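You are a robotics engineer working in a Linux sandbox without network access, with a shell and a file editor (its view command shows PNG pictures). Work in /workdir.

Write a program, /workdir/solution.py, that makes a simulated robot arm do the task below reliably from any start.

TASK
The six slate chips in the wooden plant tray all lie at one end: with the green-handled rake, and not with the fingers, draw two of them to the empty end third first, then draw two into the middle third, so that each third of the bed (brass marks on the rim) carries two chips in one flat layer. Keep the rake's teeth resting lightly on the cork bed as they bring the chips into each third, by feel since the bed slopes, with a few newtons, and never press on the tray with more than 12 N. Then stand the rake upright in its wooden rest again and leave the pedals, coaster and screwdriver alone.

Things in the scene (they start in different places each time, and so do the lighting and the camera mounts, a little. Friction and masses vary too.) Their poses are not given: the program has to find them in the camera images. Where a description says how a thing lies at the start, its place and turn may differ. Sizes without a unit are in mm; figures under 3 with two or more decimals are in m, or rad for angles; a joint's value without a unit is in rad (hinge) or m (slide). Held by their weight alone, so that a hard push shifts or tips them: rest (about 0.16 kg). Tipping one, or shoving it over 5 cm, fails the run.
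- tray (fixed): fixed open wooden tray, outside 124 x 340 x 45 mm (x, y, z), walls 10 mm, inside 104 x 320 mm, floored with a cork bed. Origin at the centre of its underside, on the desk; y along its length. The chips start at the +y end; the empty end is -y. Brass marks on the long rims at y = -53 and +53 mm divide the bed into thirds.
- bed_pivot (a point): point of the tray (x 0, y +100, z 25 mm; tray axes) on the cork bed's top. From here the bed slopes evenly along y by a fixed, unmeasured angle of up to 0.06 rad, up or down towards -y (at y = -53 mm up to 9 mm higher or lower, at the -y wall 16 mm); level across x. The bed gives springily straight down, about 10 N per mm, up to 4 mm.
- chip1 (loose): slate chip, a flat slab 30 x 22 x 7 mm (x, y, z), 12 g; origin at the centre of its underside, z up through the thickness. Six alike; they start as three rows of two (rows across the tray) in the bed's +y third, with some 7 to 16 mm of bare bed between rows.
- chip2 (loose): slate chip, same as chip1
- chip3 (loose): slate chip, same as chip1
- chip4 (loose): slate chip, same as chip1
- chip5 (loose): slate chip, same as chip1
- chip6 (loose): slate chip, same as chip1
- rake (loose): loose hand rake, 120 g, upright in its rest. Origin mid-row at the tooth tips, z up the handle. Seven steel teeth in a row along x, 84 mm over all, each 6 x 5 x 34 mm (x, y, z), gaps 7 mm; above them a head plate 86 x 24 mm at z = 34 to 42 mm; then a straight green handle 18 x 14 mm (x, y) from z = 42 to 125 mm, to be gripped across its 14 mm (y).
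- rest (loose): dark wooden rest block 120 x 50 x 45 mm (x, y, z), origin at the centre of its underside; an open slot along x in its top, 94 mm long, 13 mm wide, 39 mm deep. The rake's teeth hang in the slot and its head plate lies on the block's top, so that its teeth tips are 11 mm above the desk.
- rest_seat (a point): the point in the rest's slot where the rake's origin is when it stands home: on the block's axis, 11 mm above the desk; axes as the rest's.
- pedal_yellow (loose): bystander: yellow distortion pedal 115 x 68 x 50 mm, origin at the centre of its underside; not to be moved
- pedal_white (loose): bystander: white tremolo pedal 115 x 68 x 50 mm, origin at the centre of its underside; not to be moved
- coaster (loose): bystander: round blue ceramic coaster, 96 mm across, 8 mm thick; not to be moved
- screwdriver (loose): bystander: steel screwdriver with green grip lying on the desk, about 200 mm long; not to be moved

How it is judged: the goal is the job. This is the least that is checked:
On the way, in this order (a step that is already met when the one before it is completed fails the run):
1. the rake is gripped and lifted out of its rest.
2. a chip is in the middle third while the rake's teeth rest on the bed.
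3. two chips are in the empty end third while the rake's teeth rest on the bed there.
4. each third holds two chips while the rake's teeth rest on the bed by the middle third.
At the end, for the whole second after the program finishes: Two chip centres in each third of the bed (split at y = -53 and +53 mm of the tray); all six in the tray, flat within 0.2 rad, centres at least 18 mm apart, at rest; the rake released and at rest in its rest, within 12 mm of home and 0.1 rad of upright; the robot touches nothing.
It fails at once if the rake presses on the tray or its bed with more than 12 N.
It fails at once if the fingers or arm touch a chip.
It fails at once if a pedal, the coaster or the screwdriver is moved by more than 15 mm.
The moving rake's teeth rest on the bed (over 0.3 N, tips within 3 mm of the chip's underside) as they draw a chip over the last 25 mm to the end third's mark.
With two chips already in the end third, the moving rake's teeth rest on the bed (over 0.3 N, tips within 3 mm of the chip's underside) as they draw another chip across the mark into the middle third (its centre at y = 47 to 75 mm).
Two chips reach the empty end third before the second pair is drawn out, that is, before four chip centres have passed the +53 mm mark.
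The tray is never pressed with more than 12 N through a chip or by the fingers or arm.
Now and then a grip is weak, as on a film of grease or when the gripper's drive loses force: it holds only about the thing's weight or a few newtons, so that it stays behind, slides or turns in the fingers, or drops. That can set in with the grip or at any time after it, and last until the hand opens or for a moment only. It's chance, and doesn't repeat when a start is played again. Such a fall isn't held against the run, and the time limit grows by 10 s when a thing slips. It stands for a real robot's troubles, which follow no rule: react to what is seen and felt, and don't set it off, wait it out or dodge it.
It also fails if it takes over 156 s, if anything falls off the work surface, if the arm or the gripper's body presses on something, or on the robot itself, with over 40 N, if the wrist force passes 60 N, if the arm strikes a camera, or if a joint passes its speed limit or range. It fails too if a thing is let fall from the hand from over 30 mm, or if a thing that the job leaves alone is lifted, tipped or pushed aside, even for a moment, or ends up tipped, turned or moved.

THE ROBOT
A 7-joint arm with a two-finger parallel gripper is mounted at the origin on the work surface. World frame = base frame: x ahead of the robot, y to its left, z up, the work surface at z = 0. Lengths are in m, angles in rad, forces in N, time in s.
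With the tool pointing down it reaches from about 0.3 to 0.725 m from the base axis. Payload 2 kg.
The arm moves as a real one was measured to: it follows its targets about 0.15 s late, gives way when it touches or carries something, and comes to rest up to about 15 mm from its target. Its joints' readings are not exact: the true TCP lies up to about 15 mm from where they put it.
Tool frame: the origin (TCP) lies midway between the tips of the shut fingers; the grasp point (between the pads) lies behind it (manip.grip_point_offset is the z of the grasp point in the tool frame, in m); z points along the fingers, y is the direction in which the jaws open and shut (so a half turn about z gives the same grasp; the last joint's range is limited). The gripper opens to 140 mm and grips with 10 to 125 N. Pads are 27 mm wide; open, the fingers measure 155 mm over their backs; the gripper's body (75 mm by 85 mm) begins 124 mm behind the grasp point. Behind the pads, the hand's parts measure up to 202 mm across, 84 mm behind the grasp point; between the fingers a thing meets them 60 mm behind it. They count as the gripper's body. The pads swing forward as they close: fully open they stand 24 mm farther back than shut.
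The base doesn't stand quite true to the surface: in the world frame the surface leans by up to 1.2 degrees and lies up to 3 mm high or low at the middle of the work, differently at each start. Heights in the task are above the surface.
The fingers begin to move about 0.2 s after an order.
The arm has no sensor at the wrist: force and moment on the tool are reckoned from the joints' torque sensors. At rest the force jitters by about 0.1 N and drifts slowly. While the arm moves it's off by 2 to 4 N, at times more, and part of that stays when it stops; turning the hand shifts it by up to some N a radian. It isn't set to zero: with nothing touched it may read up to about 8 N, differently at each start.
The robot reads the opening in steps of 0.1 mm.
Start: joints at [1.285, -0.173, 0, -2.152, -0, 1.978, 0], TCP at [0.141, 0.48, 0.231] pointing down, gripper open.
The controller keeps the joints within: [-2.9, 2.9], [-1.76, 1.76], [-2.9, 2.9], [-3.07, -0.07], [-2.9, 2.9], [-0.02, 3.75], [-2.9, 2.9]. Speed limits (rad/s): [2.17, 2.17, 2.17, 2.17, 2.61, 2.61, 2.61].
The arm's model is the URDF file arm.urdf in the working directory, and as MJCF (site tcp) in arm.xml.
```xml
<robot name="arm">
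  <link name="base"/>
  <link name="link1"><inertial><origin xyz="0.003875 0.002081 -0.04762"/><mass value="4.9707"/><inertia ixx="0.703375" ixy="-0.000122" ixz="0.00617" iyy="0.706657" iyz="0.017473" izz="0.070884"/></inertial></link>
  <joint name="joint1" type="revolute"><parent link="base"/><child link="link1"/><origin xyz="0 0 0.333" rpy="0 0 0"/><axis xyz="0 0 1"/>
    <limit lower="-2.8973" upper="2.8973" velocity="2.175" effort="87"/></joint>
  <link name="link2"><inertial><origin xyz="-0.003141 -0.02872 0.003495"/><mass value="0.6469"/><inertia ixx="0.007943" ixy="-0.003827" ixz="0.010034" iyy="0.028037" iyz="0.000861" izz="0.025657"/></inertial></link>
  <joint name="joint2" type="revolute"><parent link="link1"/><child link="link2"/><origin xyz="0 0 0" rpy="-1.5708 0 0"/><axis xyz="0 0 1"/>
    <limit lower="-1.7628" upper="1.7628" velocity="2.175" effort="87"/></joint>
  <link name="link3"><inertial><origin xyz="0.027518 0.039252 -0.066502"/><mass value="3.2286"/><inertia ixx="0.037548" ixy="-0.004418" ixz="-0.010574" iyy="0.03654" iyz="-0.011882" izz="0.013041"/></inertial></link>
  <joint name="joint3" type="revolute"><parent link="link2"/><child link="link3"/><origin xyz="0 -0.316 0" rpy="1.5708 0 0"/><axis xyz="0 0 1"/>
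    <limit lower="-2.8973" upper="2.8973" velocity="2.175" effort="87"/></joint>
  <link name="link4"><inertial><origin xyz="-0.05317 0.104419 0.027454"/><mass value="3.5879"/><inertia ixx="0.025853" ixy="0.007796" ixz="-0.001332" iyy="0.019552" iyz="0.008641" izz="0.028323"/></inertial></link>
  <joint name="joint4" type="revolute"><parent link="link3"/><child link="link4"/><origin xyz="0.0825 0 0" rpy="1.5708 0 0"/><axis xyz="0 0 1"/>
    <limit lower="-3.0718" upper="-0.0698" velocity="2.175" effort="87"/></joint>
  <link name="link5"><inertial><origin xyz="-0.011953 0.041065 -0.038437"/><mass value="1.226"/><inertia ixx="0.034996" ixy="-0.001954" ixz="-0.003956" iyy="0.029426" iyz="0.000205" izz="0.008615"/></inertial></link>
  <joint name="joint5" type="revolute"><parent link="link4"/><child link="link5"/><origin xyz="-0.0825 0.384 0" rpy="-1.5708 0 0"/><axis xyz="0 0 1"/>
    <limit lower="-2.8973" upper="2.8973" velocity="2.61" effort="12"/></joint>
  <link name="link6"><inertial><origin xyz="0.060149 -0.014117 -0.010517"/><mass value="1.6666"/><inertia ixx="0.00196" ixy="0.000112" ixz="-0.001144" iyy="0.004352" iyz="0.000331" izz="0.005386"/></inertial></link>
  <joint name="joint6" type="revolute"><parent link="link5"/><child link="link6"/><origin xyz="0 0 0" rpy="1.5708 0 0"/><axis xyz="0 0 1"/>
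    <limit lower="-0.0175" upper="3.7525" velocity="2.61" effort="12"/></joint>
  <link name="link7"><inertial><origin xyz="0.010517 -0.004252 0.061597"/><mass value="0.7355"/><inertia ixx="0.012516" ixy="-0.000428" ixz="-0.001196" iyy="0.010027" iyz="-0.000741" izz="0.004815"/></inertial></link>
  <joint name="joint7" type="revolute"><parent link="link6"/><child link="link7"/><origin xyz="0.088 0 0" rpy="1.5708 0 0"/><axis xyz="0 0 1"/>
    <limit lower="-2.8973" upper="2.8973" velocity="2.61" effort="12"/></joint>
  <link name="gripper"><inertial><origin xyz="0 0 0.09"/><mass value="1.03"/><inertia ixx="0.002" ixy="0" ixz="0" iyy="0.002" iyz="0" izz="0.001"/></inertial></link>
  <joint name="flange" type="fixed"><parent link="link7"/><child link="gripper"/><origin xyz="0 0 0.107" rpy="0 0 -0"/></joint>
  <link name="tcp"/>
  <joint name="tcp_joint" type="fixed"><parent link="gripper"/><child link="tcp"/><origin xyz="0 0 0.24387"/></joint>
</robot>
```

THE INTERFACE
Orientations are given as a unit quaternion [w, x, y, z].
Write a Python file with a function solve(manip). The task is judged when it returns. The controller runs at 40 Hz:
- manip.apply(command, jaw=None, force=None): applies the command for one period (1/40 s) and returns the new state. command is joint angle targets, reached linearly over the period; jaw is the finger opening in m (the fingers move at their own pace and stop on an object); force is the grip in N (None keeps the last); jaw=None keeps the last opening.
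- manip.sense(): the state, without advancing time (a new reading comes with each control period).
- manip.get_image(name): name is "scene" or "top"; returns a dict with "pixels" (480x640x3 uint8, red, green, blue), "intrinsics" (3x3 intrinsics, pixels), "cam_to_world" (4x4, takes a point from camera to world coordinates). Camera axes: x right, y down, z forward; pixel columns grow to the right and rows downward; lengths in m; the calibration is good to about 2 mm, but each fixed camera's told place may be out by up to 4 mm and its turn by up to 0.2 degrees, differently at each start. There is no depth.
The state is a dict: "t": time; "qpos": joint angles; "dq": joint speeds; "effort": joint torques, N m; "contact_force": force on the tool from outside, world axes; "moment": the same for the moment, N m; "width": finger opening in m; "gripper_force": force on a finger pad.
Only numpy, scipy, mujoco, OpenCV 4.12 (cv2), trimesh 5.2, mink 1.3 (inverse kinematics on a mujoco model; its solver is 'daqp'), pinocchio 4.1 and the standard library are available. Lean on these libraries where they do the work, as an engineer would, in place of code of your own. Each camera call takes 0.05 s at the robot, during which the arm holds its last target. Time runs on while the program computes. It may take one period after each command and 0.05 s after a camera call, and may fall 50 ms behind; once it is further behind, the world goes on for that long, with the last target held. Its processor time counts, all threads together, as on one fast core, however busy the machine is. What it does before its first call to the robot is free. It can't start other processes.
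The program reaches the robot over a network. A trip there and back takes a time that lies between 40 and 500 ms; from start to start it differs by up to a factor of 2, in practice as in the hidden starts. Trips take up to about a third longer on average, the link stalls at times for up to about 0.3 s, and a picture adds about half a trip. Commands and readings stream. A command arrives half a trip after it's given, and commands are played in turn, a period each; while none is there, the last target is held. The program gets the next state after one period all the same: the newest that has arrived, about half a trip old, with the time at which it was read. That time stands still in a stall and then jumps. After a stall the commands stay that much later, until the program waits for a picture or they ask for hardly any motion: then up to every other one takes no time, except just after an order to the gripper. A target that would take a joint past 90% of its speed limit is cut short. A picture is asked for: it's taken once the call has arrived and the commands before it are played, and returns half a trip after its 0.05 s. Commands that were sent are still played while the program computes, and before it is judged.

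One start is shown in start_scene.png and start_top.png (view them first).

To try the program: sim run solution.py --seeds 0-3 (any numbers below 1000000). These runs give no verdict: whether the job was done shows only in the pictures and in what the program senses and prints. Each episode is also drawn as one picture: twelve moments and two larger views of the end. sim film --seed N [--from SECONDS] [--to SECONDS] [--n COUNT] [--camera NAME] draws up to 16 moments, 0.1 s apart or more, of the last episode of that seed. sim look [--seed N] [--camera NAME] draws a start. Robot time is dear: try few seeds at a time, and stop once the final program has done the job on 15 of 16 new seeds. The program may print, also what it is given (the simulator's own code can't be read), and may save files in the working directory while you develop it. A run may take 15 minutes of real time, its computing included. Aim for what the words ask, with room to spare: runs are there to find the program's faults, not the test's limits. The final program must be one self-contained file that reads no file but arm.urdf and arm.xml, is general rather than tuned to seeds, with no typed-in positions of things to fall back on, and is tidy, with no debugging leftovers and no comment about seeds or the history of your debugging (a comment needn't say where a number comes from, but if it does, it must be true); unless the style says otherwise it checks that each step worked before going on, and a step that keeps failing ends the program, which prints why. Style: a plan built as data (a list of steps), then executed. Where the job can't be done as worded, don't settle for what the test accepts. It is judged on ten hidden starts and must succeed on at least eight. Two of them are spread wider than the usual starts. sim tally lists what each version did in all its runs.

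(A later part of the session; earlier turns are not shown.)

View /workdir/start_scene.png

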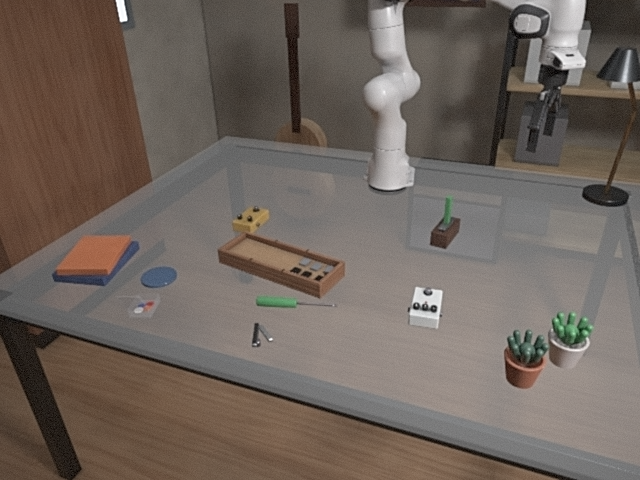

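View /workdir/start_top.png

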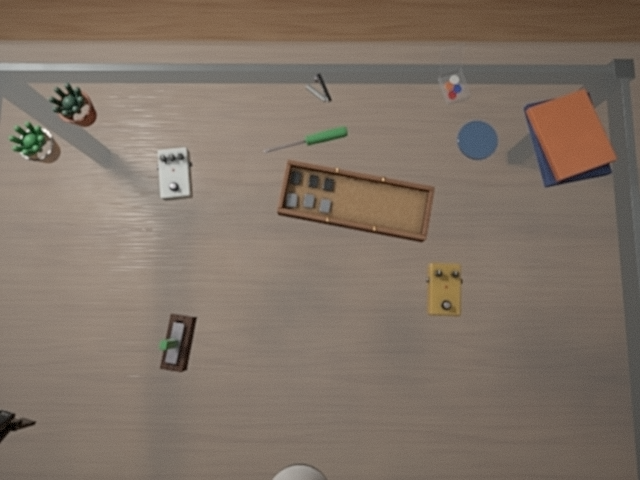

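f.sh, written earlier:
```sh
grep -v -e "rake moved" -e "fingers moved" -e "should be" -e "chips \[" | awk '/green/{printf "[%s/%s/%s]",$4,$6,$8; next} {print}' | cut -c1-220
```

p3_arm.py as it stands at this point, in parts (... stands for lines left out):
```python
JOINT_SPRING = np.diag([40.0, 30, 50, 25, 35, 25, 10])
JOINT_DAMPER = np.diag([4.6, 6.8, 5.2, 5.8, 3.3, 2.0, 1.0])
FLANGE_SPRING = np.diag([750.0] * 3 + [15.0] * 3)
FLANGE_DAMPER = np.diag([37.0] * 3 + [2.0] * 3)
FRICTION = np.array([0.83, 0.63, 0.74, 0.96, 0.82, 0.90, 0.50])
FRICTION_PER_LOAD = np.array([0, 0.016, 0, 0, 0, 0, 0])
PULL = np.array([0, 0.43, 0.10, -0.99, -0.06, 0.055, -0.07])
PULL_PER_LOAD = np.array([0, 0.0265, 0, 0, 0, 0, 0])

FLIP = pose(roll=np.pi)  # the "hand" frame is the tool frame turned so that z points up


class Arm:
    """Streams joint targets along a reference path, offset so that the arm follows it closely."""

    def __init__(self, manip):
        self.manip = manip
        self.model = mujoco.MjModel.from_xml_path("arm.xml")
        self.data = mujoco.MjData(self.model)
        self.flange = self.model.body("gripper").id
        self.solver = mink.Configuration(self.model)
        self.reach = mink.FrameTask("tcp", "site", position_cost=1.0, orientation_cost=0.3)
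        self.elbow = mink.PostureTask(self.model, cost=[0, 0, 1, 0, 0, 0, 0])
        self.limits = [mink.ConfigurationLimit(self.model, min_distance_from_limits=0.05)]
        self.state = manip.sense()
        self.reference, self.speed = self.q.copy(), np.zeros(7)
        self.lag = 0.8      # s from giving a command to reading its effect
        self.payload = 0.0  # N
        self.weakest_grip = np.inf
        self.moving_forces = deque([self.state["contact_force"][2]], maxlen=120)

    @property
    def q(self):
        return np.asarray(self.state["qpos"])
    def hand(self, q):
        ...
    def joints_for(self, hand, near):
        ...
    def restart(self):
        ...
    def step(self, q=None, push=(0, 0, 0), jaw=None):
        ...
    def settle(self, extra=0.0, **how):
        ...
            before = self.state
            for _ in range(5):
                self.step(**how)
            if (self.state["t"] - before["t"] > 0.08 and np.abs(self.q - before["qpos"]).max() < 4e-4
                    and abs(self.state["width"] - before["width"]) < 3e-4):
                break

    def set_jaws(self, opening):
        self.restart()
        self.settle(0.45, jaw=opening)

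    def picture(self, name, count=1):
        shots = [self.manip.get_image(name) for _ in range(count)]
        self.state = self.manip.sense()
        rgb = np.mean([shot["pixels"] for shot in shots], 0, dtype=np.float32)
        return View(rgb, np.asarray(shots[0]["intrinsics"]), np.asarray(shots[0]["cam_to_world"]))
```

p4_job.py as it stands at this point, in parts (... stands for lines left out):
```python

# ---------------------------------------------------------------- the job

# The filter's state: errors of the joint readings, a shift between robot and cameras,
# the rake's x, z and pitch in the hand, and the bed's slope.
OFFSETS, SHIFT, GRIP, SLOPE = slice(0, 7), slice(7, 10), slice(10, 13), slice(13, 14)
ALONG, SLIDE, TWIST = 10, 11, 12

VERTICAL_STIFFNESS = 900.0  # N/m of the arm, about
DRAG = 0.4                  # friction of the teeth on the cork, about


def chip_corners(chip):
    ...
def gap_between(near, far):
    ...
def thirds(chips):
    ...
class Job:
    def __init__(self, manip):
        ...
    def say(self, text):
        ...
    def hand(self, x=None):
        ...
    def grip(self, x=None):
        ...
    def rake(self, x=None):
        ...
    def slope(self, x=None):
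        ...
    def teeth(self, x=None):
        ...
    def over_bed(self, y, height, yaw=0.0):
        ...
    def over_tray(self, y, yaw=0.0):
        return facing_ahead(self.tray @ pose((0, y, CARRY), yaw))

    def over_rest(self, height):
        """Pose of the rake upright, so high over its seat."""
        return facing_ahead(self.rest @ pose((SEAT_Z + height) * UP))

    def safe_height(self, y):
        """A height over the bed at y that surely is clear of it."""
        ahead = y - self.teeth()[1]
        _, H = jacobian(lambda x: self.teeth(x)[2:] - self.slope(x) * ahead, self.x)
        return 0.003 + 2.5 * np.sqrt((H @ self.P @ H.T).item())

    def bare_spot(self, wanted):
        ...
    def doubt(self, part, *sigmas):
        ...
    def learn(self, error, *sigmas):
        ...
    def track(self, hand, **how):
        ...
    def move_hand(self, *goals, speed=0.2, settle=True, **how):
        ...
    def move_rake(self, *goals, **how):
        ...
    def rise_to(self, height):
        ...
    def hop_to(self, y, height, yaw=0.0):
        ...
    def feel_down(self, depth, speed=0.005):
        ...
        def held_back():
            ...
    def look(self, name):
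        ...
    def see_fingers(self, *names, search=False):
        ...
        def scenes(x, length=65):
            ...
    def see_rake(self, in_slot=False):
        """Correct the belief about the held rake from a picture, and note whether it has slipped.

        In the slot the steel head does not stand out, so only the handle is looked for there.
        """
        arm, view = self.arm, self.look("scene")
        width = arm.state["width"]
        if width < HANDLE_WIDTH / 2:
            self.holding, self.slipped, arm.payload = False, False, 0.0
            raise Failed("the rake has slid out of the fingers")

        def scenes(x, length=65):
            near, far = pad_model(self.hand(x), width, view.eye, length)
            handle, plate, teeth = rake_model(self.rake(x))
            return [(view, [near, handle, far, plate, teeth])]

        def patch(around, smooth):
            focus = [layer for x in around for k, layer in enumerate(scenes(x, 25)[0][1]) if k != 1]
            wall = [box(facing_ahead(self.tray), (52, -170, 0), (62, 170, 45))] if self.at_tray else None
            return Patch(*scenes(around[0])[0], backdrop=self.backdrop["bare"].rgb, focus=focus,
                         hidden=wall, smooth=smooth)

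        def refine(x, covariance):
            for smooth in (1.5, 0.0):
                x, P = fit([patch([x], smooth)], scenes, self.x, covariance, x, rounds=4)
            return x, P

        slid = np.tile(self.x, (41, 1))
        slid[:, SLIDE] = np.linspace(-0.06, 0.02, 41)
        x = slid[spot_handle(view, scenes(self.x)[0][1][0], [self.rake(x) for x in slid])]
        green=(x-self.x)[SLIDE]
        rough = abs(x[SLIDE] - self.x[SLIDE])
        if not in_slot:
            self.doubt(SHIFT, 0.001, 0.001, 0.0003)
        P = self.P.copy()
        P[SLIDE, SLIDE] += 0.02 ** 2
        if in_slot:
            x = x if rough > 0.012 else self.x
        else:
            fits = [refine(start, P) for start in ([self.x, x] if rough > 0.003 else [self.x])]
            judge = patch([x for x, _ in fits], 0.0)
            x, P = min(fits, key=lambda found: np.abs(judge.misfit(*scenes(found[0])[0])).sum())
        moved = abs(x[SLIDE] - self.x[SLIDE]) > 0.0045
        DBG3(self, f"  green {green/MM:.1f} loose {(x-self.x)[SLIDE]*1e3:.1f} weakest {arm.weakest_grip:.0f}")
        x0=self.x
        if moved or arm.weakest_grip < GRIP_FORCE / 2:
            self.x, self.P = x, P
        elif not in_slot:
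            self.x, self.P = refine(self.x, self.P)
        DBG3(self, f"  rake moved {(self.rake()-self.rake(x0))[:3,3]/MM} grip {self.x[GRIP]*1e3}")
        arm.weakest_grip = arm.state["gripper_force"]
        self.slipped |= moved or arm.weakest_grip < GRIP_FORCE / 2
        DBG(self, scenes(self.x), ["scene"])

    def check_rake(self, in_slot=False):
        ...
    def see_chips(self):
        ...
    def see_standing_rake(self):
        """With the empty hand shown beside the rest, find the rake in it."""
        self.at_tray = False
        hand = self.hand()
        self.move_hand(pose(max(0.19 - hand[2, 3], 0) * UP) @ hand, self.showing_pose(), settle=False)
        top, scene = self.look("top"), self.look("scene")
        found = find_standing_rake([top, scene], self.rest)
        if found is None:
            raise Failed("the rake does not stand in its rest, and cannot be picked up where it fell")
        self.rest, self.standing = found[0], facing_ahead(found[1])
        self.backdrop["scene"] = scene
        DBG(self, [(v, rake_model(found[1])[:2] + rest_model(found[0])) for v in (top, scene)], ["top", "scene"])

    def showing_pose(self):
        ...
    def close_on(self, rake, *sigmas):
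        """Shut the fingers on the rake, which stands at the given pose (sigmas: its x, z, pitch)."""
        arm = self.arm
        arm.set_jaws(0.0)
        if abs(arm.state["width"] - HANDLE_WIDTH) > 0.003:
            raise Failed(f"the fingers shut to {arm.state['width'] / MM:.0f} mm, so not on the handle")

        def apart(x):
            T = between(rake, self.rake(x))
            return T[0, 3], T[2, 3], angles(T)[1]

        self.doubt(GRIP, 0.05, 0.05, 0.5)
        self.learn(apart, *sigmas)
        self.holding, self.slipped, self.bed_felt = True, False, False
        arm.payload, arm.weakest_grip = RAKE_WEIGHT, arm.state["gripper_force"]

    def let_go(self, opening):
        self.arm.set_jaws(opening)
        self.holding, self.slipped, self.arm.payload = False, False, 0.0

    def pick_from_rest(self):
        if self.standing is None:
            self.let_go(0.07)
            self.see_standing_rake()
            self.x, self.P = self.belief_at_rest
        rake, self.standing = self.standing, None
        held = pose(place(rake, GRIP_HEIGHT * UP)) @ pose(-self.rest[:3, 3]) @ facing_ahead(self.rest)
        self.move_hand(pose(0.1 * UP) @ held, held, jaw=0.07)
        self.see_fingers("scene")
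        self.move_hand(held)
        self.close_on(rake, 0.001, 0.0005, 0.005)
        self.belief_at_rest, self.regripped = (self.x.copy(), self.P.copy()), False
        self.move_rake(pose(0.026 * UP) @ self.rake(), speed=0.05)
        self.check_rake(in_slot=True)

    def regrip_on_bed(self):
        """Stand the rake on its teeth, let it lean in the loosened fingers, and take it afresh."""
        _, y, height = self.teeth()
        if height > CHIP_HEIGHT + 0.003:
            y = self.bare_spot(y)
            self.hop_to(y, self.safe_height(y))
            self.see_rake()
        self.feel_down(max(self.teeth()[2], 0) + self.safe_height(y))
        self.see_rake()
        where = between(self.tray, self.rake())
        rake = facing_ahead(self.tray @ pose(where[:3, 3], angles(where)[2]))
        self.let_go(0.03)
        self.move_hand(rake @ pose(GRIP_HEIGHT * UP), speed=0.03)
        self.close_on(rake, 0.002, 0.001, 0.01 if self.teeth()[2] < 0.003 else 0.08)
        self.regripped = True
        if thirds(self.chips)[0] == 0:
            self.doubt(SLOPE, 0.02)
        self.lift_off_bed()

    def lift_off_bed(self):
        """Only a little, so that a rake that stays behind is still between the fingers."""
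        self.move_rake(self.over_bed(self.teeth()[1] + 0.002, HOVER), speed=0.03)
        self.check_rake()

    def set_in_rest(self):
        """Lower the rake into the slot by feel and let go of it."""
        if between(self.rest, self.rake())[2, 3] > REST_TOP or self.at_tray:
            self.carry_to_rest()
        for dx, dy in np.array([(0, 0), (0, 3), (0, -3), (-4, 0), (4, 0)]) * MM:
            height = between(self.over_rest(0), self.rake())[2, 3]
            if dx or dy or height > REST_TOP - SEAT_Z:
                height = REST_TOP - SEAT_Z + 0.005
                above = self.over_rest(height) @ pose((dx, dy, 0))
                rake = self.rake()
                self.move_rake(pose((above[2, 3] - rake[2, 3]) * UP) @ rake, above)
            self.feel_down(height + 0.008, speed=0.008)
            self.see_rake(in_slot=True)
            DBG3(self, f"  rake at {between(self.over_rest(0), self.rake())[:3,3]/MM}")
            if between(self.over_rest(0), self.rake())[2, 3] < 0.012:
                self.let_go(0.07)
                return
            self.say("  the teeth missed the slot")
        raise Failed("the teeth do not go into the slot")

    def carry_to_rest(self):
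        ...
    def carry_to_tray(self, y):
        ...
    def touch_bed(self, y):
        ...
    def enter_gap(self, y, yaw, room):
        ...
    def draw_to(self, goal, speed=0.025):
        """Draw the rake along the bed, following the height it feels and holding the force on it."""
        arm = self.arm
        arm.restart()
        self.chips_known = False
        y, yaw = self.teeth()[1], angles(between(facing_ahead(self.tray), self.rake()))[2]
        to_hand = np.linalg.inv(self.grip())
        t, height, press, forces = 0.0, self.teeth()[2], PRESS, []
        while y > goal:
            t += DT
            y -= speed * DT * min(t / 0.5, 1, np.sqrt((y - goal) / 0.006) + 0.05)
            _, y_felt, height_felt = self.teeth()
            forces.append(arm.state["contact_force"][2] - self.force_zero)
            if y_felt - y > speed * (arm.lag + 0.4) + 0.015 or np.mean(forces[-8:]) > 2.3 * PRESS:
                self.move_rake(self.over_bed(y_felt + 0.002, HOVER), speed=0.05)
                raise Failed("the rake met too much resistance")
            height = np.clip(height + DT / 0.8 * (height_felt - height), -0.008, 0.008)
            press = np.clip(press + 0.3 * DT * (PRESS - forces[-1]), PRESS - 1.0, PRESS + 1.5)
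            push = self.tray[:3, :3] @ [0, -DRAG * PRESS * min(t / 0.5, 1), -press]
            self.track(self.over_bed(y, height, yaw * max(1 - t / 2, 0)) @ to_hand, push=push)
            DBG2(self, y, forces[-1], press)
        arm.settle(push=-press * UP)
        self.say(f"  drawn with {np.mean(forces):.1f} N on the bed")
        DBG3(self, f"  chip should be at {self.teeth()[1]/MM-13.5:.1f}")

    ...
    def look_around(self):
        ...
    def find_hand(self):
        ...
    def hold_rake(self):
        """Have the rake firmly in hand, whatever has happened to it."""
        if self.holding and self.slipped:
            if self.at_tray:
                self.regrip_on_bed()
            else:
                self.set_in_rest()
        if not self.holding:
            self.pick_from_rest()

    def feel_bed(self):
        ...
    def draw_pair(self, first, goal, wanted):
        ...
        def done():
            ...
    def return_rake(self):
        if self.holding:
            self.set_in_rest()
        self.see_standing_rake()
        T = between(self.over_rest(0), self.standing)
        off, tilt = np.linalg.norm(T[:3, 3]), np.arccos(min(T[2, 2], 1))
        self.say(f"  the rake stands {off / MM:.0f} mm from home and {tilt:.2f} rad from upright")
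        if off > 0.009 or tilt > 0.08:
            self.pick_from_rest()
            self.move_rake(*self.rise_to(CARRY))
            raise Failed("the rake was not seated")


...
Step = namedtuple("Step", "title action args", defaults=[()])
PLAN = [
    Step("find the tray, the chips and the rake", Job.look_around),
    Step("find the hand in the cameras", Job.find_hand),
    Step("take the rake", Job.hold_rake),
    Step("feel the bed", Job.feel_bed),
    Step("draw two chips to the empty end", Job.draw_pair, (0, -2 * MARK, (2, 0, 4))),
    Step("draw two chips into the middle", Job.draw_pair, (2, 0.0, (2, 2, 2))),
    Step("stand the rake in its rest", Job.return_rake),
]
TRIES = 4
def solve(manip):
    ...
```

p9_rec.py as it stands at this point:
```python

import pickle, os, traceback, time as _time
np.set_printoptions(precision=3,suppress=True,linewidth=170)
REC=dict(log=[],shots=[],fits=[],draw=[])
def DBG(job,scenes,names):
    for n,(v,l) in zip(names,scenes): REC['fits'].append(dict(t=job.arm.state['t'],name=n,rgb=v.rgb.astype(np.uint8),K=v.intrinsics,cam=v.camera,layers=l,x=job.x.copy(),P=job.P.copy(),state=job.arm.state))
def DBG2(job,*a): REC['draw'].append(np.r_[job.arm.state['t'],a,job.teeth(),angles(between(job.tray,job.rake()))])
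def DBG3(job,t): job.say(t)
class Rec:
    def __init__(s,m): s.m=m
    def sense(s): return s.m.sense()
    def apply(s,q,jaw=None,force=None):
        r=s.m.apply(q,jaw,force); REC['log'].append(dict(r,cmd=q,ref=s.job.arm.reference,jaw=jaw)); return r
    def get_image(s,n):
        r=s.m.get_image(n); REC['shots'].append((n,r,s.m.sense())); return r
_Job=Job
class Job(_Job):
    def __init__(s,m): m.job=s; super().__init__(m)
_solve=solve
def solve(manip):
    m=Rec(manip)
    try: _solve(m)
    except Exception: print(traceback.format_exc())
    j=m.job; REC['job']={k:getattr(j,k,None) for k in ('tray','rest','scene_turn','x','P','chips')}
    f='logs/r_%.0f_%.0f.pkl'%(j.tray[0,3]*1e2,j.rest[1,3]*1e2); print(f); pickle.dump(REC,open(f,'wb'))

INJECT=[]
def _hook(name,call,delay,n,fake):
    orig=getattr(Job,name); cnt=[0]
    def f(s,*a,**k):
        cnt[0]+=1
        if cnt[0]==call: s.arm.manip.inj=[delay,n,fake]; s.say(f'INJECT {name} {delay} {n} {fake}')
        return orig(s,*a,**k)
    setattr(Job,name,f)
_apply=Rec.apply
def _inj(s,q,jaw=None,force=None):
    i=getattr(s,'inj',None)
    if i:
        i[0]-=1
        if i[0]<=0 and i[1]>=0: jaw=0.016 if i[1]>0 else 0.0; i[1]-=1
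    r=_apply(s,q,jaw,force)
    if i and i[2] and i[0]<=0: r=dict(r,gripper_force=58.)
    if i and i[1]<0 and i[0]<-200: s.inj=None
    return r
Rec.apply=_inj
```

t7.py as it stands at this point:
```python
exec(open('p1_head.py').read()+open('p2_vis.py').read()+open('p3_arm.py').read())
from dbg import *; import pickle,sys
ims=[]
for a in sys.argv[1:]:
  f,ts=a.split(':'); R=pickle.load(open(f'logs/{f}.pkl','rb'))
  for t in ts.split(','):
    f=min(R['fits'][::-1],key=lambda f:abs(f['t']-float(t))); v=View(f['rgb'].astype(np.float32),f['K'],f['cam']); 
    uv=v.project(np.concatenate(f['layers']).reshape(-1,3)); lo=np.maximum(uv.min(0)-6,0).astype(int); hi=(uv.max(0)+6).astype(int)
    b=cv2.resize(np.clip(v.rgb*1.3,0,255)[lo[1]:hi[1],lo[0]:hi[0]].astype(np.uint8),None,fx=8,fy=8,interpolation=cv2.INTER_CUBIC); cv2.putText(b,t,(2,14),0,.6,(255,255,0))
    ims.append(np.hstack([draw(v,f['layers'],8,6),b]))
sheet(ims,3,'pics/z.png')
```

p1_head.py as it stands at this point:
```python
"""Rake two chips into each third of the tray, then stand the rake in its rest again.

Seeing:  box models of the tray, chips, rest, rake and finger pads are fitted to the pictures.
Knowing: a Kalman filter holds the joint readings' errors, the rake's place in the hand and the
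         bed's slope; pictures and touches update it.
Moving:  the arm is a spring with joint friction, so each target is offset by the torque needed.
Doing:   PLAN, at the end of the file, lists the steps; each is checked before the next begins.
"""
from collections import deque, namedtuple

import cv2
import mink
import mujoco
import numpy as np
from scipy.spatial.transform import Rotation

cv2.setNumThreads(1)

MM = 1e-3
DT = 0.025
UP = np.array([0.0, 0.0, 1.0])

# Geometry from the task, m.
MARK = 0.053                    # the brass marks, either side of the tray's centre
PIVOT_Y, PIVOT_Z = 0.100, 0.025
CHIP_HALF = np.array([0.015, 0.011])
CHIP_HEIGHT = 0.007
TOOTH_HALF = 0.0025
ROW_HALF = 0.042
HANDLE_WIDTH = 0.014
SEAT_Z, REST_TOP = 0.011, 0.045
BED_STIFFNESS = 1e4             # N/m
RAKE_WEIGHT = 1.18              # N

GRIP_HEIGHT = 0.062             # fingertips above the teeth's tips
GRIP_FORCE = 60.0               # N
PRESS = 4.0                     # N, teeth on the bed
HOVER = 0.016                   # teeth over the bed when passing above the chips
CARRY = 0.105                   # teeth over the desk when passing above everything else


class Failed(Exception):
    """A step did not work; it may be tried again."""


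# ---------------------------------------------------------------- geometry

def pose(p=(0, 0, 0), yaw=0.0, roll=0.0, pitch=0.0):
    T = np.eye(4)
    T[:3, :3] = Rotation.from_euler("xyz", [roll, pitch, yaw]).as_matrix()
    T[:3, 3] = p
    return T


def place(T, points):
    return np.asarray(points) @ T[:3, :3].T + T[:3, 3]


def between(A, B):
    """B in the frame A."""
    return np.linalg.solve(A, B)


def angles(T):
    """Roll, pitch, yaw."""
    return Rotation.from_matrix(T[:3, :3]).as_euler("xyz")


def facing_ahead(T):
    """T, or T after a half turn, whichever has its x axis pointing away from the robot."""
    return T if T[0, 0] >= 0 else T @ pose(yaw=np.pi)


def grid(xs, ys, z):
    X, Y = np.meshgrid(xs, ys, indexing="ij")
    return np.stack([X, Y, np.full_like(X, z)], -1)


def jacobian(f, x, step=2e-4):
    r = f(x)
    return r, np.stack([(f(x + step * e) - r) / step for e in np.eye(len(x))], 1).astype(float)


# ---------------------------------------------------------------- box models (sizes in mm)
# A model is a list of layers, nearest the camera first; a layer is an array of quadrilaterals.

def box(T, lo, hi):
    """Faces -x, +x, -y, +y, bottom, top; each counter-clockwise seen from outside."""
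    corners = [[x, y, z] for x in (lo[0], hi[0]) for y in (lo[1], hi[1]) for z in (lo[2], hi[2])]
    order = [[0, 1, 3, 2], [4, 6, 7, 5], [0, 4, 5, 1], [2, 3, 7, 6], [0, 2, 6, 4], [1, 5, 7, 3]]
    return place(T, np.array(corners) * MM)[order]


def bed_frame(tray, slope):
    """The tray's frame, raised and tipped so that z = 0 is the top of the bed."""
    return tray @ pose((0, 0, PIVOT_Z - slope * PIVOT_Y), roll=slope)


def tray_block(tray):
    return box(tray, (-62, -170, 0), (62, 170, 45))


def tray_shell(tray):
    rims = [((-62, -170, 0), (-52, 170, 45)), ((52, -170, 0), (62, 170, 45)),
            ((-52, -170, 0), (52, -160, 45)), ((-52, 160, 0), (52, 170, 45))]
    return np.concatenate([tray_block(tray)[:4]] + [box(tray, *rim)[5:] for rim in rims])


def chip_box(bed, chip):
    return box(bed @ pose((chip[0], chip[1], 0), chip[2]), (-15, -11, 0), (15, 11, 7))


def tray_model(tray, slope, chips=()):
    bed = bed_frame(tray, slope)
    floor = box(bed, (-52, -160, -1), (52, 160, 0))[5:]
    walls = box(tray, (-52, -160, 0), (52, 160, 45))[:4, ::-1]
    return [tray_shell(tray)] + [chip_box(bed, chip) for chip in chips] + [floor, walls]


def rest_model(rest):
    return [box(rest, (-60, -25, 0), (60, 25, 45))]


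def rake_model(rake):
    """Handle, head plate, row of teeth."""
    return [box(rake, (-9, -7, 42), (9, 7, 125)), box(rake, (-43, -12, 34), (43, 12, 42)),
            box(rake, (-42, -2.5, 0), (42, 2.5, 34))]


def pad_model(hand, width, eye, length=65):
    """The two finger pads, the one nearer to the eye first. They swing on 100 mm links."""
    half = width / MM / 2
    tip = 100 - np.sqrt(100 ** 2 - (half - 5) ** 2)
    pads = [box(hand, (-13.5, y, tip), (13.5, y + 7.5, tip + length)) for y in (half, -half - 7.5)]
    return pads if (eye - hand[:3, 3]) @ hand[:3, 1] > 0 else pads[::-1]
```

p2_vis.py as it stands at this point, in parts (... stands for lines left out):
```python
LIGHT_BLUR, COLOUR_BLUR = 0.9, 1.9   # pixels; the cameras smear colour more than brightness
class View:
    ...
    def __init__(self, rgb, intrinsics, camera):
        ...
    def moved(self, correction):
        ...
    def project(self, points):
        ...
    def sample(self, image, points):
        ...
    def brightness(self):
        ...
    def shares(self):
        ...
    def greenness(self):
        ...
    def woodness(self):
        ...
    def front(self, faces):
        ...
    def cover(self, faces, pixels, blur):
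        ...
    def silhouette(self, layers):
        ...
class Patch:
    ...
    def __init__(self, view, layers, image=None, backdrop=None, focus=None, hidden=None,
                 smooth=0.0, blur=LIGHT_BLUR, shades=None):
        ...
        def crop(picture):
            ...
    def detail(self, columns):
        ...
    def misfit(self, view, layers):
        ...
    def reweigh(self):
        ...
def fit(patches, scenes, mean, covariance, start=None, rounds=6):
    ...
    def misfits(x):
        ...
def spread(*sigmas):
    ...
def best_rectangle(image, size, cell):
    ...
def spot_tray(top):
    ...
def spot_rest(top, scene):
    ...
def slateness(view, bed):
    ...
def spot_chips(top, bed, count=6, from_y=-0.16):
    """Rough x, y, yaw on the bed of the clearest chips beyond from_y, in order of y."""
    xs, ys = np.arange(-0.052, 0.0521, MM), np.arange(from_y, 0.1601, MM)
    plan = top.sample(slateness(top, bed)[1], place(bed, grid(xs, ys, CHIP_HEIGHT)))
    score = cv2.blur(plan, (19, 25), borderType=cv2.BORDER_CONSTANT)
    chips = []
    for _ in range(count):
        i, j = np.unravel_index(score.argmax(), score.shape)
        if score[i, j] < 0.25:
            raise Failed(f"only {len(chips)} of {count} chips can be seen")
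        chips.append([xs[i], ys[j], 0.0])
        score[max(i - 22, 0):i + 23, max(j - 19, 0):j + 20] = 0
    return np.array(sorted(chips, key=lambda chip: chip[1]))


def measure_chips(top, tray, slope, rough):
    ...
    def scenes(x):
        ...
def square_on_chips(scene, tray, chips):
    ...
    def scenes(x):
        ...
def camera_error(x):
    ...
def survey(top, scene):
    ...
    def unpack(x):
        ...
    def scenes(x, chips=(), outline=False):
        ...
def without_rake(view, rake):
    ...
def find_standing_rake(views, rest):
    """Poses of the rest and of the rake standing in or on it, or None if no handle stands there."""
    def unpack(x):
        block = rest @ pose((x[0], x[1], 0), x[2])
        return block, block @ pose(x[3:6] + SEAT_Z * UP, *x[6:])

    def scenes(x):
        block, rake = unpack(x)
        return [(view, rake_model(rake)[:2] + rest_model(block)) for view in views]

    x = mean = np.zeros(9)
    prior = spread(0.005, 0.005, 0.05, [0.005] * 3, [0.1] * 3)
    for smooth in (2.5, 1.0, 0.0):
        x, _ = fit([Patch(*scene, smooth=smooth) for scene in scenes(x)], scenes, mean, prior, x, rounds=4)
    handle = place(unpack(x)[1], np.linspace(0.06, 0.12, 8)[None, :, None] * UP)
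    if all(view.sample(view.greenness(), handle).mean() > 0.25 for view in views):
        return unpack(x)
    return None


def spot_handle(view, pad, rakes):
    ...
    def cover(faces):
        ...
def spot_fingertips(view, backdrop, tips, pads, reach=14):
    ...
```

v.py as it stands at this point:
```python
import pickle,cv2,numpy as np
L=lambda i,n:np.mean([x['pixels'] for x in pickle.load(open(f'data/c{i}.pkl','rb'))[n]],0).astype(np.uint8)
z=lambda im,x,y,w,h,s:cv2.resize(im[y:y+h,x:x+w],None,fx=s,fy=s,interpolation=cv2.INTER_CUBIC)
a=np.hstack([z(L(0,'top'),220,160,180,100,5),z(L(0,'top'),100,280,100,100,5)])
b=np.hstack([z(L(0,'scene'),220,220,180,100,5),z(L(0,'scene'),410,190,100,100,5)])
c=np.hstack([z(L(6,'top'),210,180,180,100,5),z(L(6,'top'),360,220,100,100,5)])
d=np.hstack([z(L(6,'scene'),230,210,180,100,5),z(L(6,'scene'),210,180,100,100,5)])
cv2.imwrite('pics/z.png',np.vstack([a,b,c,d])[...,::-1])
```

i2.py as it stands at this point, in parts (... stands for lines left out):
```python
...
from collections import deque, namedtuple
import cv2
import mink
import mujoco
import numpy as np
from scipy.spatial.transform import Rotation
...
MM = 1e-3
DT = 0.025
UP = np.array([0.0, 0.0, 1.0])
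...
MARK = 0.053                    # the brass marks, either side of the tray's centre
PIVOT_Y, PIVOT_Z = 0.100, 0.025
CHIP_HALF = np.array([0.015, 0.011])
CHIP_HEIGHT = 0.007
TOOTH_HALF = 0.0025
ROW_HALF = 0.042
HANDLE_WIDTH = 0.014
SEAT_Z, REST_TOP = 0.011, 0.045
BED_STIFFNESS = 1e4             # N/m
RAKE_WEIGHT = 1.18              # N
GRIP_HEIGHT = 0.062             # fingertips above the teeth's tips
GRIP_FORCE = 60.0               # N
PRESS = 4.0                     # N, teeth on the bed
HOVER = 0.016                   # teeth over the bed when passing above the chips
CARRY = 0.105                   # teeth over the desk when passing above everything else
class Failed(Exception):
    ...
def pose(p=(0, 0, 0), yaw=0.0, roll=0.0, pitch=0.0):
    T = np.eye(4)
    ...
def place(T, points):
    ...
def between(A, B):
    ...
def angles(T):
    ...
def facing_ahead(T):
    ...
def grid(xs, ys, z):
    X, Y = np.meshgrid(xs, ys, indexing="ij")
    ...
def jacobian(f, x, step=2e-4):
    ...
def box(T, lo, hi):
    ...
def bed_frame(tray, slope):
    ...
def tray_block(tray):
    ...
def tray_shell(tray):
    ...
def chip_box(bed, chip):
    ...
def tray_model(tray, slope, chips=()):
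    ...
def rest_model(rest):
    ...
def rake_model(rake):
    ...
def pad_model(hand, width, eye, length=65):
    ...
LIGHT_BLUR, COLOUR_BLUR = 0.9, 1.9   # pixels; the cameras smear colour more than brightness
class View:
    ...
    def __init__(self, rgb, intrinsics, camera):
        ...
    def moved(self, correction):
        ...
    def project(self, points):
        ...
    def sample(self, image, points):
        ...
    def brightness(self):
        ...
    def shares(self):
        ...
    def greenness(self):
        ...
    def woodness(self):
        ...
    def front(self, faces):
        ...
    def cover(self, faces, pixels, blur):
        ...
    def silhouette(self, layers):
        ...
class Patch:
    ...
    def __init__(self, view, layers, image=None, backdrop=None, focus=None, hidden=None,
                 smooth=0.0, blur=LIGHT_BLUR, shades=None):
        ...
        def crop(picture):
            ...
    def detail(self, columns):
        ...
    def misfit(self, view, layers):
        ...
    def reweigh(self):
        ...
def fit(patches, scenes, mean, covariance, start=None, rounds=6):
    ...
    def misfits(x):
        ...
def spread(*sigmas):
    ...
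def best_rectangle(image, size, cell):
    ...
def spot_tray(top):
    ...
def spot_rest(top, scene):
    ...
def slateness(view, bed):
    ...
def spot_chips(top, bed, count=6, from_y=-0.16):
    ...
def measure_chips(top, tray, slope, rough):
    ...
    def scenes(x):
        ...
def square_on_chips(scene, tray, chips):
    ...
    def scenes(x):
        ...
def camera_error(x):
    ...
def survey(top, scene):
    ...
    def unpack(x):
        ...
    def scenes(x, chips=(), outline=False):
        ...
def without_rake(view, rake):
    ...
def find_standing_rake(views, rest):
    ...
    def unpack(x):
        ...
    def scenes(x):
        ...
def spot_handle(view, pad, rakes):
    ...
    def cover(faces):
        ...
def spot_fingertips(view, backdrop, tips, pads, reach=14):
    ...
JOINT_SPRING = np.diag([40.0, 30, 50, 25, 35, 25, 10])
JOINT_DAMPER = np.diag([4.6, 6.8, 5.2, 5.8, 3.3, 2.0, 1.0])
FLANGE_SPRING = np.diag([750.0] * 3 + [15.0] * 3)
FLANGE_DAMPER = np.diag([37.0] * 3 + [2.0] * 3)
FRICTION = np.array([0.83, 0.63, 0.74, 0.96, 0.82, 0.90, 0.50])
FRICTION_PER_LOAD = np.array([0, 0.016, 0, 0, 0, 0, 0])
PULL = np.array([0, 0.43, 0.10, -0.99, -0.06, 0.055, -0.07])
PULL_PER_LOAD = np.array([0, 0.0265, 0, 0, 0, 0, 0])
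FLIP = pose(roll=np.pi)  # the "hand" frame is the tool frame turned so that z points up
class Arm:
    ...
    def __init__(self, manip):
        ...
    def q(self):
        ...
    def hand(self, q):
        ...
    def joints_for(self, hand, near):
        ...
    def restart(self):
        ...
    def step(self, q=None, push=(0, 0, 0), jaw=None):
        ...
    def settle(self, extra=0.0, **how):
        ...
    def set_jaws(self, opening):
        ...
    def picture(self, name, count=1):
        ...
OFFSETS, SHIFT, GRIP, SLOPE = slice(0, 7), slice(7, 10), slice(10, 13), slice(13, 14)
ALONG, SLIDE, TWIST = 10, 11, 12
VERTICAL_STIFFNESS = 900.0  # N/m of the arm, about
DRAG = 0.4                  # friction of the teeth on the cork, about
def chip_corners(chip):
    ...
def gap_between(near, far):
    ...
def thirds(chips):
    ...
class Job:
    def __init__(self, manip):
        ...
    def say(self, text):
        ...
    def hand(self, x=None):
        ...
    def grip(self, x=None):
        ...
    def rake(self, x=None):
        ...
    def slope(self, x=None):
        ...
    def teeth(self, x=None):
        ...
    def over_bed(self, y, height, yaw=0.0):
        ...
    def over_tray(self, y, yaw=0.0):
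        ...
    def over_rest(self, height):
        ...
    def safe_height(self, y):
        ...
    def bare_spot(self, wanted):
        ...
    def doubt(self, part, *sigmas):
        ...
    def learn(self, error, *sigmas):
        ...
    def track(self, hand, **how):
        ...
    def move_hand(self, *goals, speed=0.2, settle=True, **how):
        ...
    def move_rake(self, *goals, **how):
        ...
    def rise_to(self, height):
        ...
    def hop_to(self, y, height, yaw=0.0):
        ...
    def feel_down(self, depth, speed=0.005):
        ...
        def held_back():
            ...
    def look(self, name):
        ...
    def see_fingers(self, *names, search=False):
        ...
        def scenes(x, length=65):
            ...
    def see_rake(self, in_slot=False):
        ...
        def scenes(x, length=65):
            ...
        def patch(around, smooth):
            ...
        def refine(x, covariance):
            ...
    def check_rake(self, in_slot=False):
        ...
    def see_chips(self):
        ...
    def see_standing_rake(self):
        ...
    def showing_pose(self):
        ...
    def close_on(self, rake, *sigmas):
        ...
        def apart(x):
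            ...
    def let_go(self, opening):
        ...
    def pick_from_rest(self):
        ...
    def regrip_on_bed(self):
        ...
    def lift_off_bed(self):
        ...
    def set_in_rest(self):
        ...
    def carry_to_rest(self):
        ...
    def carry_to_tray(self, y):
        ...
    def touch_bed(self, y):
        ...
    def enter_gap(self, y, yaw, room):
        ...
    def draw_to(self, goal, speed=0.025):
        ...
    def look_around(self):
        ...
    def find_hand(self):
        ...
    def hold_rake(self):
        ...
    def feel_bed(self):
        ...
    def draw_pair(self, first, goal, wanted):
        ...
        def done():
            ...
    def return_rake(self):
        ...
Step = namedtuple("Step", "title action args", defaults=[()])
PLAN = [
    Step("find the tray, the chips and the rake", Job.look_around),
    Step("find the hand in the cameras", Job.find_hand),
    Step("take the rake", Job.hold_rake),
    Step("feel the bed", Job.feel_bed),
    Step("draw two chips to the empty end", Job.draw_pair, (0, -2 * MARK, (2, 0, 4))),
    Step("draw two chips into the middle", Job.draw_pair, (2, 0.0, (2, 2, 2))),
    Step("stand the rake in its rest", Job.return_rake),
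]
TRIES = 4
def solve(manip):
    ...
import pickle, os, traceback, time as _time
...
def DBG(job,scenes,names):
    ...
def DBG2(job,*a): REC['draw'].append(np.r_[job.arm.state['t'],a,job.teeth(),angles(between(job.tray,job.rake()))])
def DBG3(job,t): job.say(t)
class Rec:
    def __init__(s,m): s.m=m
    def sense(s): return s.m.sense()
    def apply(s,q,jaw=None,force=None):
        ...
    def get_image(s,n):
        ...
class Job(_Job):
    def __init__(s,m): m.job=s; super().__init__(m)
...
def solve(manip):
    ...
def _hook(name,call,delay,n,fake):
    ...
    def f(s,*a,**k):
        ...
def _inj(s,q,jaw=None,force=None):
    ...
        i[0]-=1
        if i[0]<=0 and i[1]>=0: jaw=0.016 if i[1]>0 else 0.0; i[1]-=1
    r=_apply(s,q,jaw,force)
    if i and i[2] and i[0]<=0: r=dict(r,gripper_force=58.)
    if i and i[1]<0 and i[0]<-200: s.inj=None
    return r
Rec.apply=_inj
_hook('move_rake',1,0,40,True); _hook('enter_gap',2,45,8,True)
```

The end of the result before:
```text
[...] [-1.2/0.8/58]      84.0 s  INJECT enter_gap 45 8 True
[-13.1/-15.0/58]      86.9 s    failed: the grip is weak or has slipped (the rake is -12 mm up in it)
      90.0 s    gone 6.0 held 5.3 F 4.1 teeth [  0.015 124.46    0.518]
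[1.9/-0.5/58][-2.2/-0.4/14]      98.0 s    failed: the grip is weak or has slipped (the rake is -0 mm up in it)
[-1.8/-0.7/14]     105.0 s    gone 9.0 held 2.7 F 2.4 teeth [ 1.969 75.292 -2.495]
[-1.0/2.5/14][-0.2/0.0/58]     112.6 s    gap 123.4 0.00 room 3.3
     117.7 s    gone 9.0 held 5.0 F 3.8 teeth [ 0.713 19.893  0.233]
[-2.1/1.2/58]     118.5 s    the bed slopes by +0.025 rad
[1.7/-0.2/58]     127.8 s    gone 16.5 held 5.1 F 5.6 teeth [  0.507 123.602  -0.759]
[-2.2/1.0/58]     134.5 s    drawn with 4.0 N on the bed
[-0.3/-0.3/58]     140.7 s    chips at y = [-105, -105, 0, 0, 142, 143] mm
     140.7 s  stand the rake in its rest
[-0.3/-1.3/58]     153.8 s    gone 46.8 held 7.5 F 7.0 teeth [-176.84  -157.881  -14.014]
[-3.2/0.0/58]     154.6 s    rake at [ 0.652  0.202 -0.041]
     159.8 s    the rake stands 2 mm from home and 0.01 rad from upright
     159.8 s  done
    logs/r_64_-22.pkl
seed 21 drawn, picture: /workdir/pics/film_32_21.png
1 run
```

```bash
cd /workdir; python - <<'E'
s=open('p3_arm.py').read()
a=s.index('    def set_jaws'); b=s.index('    def picture')
s=s[:a]+'''    def open_jaws(self, opening):
        self.restart()
        self.settle(0.4, jaw=opening)

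    def shut_jaws(self):
        """The last of the way slowly, so that the pads do not knock the handle."""
        self.restart()
        for opening in np.linspace(0.028, 0.012, 16):
            self.step(jaw=opening)
        self.settle(0.3, jaw=0.0)

'''+s[b:]
open('p3_arm.py','w').write(s)
s=open('p4_job.py').read()
def rep(a,b):
    global s
    assert s.count(a)==1,(a,s.count(a)); s=s.replace(a,b)
rep("arm.set_jaws(0.0)","arm.shut_jaws()"); rep("self.arm.set_jaws(opening)","self.arm.open_jaws(opening)")
rep("self.doubt(SHIFT, 0.001, 0.001, 0.0003)","self.doubt(SHIFT, 0.001, 0.001, 0)")
rep("ALONG, SLIDE, TWIST = 10, 11, 12","SLIDE = GRIP.start + 1")
a=s.index('    def __init__'); b=s.index('    def say')
s=s[:a]+'''    def __init__(self, manip):
        self.arm = Arm(manip)
        self.x = np.zeros(14)
        self.P = spread([0.015] * 7, [0.004] * 3, [0.001] * 3, 0.04)
        self.belief_at_rest = None  # x and P as they were when the hand was last at the rest
        self.tray = self.rest = self.chips = None
        self.scene_turn = self.chips_turn = np.eye(4)  # corrections of the scene camera's aim
        self.backdrop = {}
        self.force_zero = 0.0
        self.standing = None        # the rake's pose while it is known to stand in its rest
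        self.holding = self.slipped = self.regripped = False
        self.at_tray = self.bed_felt = self.has_drawn = self.chips_known = False

'''+s[b:]
rep('''        self.holding, self.slipped, self.bed_felt = True, False, False
''','''        self.holding, self.slipped = True, False
''')
a=s.index('    def pick_from_rest'); b=s.index('    def lift_off_bed')
s=s[:a]+'''    def pick_from_rest(self):
        """Grip the rake and lift it, at first only so far that a rake that slips stays in the slot."""
        if self.standing is None:
            self.let_go(OPENING)
            self.see_standing_rake()
            self.x, self.P = (part.copy() for part in self.belief_at_rest)
        rake, self.standing, self.bed_felt = self.standing, None, False
        held = self.over_rest(0)
        held[:3, 3] = place(rake, GRIP_HEIGHT * UP)
        if np.linalg.norm(between(held, self.hand())[:2, 3]) > 0.015:
            self.move_hand(pose(0.1 * UP) @ held, held, jaw=OPENING)
            self.see_fingers("scene")
        self.move_hand(held)
        self.close_on(rake, 0.001, 0.0005, 0.005)
        self.belief_at_rest, self.regripped = (self.x.copy(), self.P.copy()), False
        self.move_rake(pose(0.026 * UP) @ self.rake(), speed=0.05)
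        self.check_rake(in_slot=True)

    def regrip_on_bed(self):
        """Stand the rake on its teeth, let it lean in the loosened fingers, and take it afresh."""
        _, y, height = self.teeth()
        if height > CHIP_HEIGHT + 0.003:
            y = self.bare_spot(y)
            self.hop_to(y, self.safe_height(y))
            self.see_rake()
        self.feel_down(max(self.teeth()[2], 0) + self.safe_height(y))
        self.see_rake()
        on_bed = self.teeth()[2] < CHIP_HEIGHT / 2
        self.bed_felt &= on_bed and self.has_drawn
        where = between(self.tray, self.rake())
        if self.bed_felt:
            where[2, 3] -= self.teeth()[2]
        rake = facing_ahead(self.tray @ pose(where[:3, 3], angles(where)[2]))
        self.let_go(0.03)
        self.move_hand(rake @ pose(GRIP_HEIGHT * UP), speed=0.03)
        self.close_on(rake, 0.002, 0.0005 if self.bed_felt else 0.002, 0.005 if on_bed else 0.03)
        self.regripped = True
        if not self.has_drawn:
            self.doubt(SLOPE, 0.02)  # the slip may have spoilt the touches
        self.lift_off_bed()

'''+s[b:]
rep('''            if between(self.over_rest(0), self.rake())[2, 3] < 0.012:
                self.let_go(0.07)
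''','''            if between(self.over_rest(0), self.rake())[2, 3] < 0.012:
                self.standing = self.seated(self.rake())
                self.let_go(OPENING)
''')
rep('''    def safe_height''','''    def seated(self, rake):
        """The rake's pose, with the height and uprightness that it has when its head lies on the rest."""
        x, y, _ = between(self.over_rest(0), rake)[:3, 3]
        return self.over_rest(0) @ pose((x, y, 0))

    def safe_height''')
rep('''        """With the empty hand shown beside the rest, find the rake in it."""''','''        """Take the empty hand aside and find the rake in its rest. Returns whether it is seated."""''')
rep('''        self.rest, self.standing = found[0], facing_ahead(found[1])
        self.backdrop["scene"] = scene
''','''        self.rest, rake, self.backdrop["scene"] = found[0], facing_ahead(found[1]), scene
        T = between(self.over_rest(0), rake)
        off, tilt = np.hypot(*T[:2, 3]), np.arccos(min(T[2, 2], 1))
        self.say(f"  the rake stands {off / MM:.0f} mm from home and {tilt:.2f} rad from upright")
        home = off < 0.010 and T[2, 3] < 0.005 and tilt < 0.08
        self.standing = self.seated(rake) if home else rake
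''')
rep('''["top", "scene"])
''','''["top", "scene"])
        return home
''')
a=s.index('        self.see_standing_rake()\n        T = between'); b=s.index('            self.pick_from_rest()\n            self.move_rake(*self.rise')
s=s[:a]+"        if not self.see_standing_rake():\n"+s[b:]
rep('''        arm.settle(push=-press * UP)
''','''        arm.settle(push=-press * UP)
        self.has_drawn = True
''')
open('p4_job.py','w').write(s)
s=open('p1_head.py').read()
rep("GRIP_FORCE =","OPENING = 0.07                  # of the fingers, to pass the handle\nGRIP_FORCE =")
open('p1_head.py','w').write(s)
E
cat > mk.sh <<'E'
cat p1_head.py p2_vis.py p3_arm.py p4_job.py p9_rec.py > dev.py
cat p1_head.py p2_vis.py p3_arm.py p4_job.py | grep -v -e 'DBG' -e '^ *green=' -e '^ *x0=' > solution.py
E
sh mk.sh; cat > mg.py <<'E'
import pickle,glob
s=open('p1_head.py').read()+open('p2_vis.py').read()
s=s.replace("        chips.append([xs[i]","        M.append(score[i,j]);chips.append([xs[i]").replace("    return np.array(sorted(chips, key=lambda chip: chip[1]))","    N.append(score.max());return np.array(sorted(chips, key=lambda chip: chip[1]))").replace("    if all(view.sample(view.greenness()","    H.append([view.sample(view.greenness(), handle).mean() for view in views])\n    if all(view.sample(view.greenness()")
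M,N,H=[],[],[]; exec(s)
mk=lambda r,g=1:View(r['pixels'].astype('f')*g,r['intrinsics'],r['cam_to_world'])
for g in (1,.55):
  M.clear();N.clear();H.clear(); E=[]
  for i in range(12):
    d=pickle.load(open(f'data/c{i}.pkl','rb')); t,sc=mk(d['top'][0],g),mk(d['scene'][0],g); tray,rest,turn=survey(t,sc); spot_chips(t,bed_frame(tray,0)); find_standing_rake([t,sc.moved(turn)],rest)
  print(g,'weakest chip',min(M),'next best',max(N),'green',np.min(H,0))
E
OMP_NUM_THREADS=1 python mg.py
(cat dev.py; echo "_hook('move_rake',1,0,40,True); _hook('enter_gap',2,45,8,True)") > i2.py
(cat dev.py; echo "_hook('draw_to',1,100,60,False); _hook('carry_to_rest',1,40,3,True)") > i3.py
sim run i2.py --seeds 22 | tee logs/i2.txt | sh f.sh;  sim run i3.py --seeds 23 | tee logs/i3.txt| sh f.sh
```

```text
1 weakest chip 0.5122092 next best 0.3719579 green [0.6142759  0.71075153]
0.55 weakest chip 0.4489824 next best 0.33333173 green [0.56847185 0.6602324 ]
seed 22: ran (140.35 s, 3.82 s of it while the program computed)
  peaks (forces smoothed over 0.04 s; joint_speed as a share of its limit): {'wrist_N': 4.01, 'joint_speed': 0.31}
  printed:
       0.0 s  find the tray, the chips and the rake
       3.2 s  pan [ 0.891  0.271 -0.   ] lag 0.80 tray [0.603 0.045 0.   ] [-0.002  0.001  0.065] rest [ 0.4    0.271 -0.   ] -0.16
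       3.2 s  find the hand in the cameras
       8.4 s  take the rake
      15.2 s  INJECT move_rake 0 40 True
[-20.0/-20.0/58]      17.9 s    failed: the grip is weak or has slipped (the rake is -20 mm up in it)
      20.9 s    gone 8.6 held 3.7 F 0.7 teeth [-186.709  238.923  -11.332]
[6.0/0.0/27]      21.7 s    rake at [1.417 1.284 2.665]
[7.3/0.0/58]      28.9 s  feel the bed
[-0.7/3.5/58]      39.2 s    gone 14.9 held 3.8 F 5.0 teeth [-0.27  20.169  0.314]
[-0.4/1.3/58]      46.0 s    gone 10.0 held 3.9 F 4.3 teeth [  0.24  -49.198  -1.709]
[1.3/-0.7/58]      46.9 s    the bed slopes by +0.007 rad
      46.9 s  draw two chips to the empty end
      46.9 s    gap 85.5 0.00 room 2.9
[3.3/-0.7/58]      56.4 s    gone 15.3 held 4.5 F 5.0 teeth [ 0.206 85.288 -0.458]
[3.1/5.9/58]      57.3 s    failed: the grip is weak or has slipped (the rake is +9 mm up in it)
      60.1 s    gone 4.1 held 4.2 F 4.4 teeth [-0.426 85.581  5.617]
[-2.8/-0.0/59][-2.2/-2.1/58]      68.3 s    gap 85.5 0.00 room 2.9
      73.2 s    gone 6.8 held 4.8 F 4.1 teeth [ 0.218 20.224  4.772]
[-2.8/-0.3/58]      80.5 s    gone 12.3 held 4.4 F 2.9 teeth [  0.571 -49.79   -3.783]
[-2.1/-0.4/58]      81.3 s    the bed slopes by -0.009 rad
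      81.3 s  INJECT enter_gap 45 8 True
[-13.0/-14.5/58]      85.3 s    failed: the grip is weak or has slipped (the rake is -17 mm up in it)
      88.4 s    gone 5.3 held 4.8 F 5.1 teeth [ 0.303 85.175  2.904]
[1.4/-1.9/58][1.4/-2.6/58]      96.9 s    gap 85.5 0.00 room 2.9
     102.8 s    gone 12.1 held 4.9 F 5.6 teeth [ 0.696 20.038 -0.499]
[1.3/-1.1/58]     109.8 s    gone 9.9 held 4.4 F 5.0 teeth [  0.236 -49.899  -1.453]
[-0.6/-0.7/58]     110.6 s    the bed slopes by +0.007 rad
[5.8/-1.7/58]     120.4 s    gone 15.6 held 4.8 F 4.6 teeth [ 0.172 85.273 -0.468]
[4.0/-0.5/58]     129.8 s    drawn with 3.9 N on the bed
[1.9/0.6/58]     136.6 s    chips at y = [103, 103, 123, 124, 143, 144] mm
     136.6 s    failed: the thirds hold (0, 0, 6) chips
     137.6 s    gap 113.1 -0.02 room -3.5
     137.6 s    failed: the thirds hold (0, 0, 6) chips, and no pair can be drawn
     138.5 s  giving up: could not draw two chips to the empty end: the thirds hold (0, 0, 6) chips, and no pair can be drawn
    logs/r_60_27.pkl
seed 22 drawn, picture: /workdir/pics/film_33_22.png
1 run
seed 23: ran (92.57 s, 3.17 s of it while the program computed)
  peaks (forces smoothed over 0.04 s; joint_speed as a share of its limit): {'wrist_N': 4.71, 'joint_speed': 0.5}
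  printed:
       0.0 s  find the tray, the chips and the rake
       1.9 s  pan [ 0.601 -0.175  0.   ] lag 0.49 tray [ 0.59  -0.082  0.   ] [-0.005 -0.008 -0.175] rest [ 0.517 -0.315  0.001] 0.04
       1.9 s  find the hand in the cameras
       7.9 s  take the rake
[0.1/0.0/58]      15.4 s  feel the bed
[2.1/2.0/58]      24.6 s    gone 15.4 held 3.5 F 3.3 teeth [ 0.342 19.577 -0.836]
[-3.3/-0.6/58]      30.5 s    gone 9.8 held 3.2 F 3.4 teeth [  0.266 -49.878  -2.238]
[0.7/0.3/58]      31.0 s    the bed slopes by +0.020 rad
      31.0 s  draw two chips to the empty end
      31.0 s    gap 86.3 0.00 room 3.0
[0.7/0.3/58]      38.9 s    gone 13.6 held 3.7 F 4.2 teeth [ 0.221 85.982  0.57 ]
[0.8/0.4/58]      39.4 s  INJECT draw_to 100 60 False
      47.8 s    drawn with 3.8 N on the bed
[0.8/-1.8/0]      53.5 s    chips at y = [-106, -106, 103, 105, 141, 142] mm
      53.5 s  draw two chips into the middle
      53.5 s    gap 123.3 0.02 room 3.8
[4.6/4.2/58][-1.3/1.1/58]      63.4 s    gone 16.5 held 4.0 F 2.4 teeth [  0.099 123.264  -2.01 ]
[-1.4/-0.5/58]      69.5 s    drawn with 3.8 N on the bed
[0.0/-2.1/58]      74.6 s    chips at y = [-106, -106, 0, 0, 141, 143] mm
      74.6 s  stand the rake in its rest
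      74.6 s  INJECT carry_to_rest 40 3 True
[-29.9/-34.6/58]      86.5 s    gone 44.4 held 5.1 F 5.8 teeth [ -30.763 -242.632  -15.204]
[2.7/0.0/58]      87.1 s    rake at [-0.11  -0.602 -1.218]
      90.8 s    the rake stands 2 mm from home and 0.01 rad from upright
      90.8 s  done
    logs/r_59_-31.pkl
seed 23 drawn, picture: /workdir/pics/film_34_23.png
1 run
```

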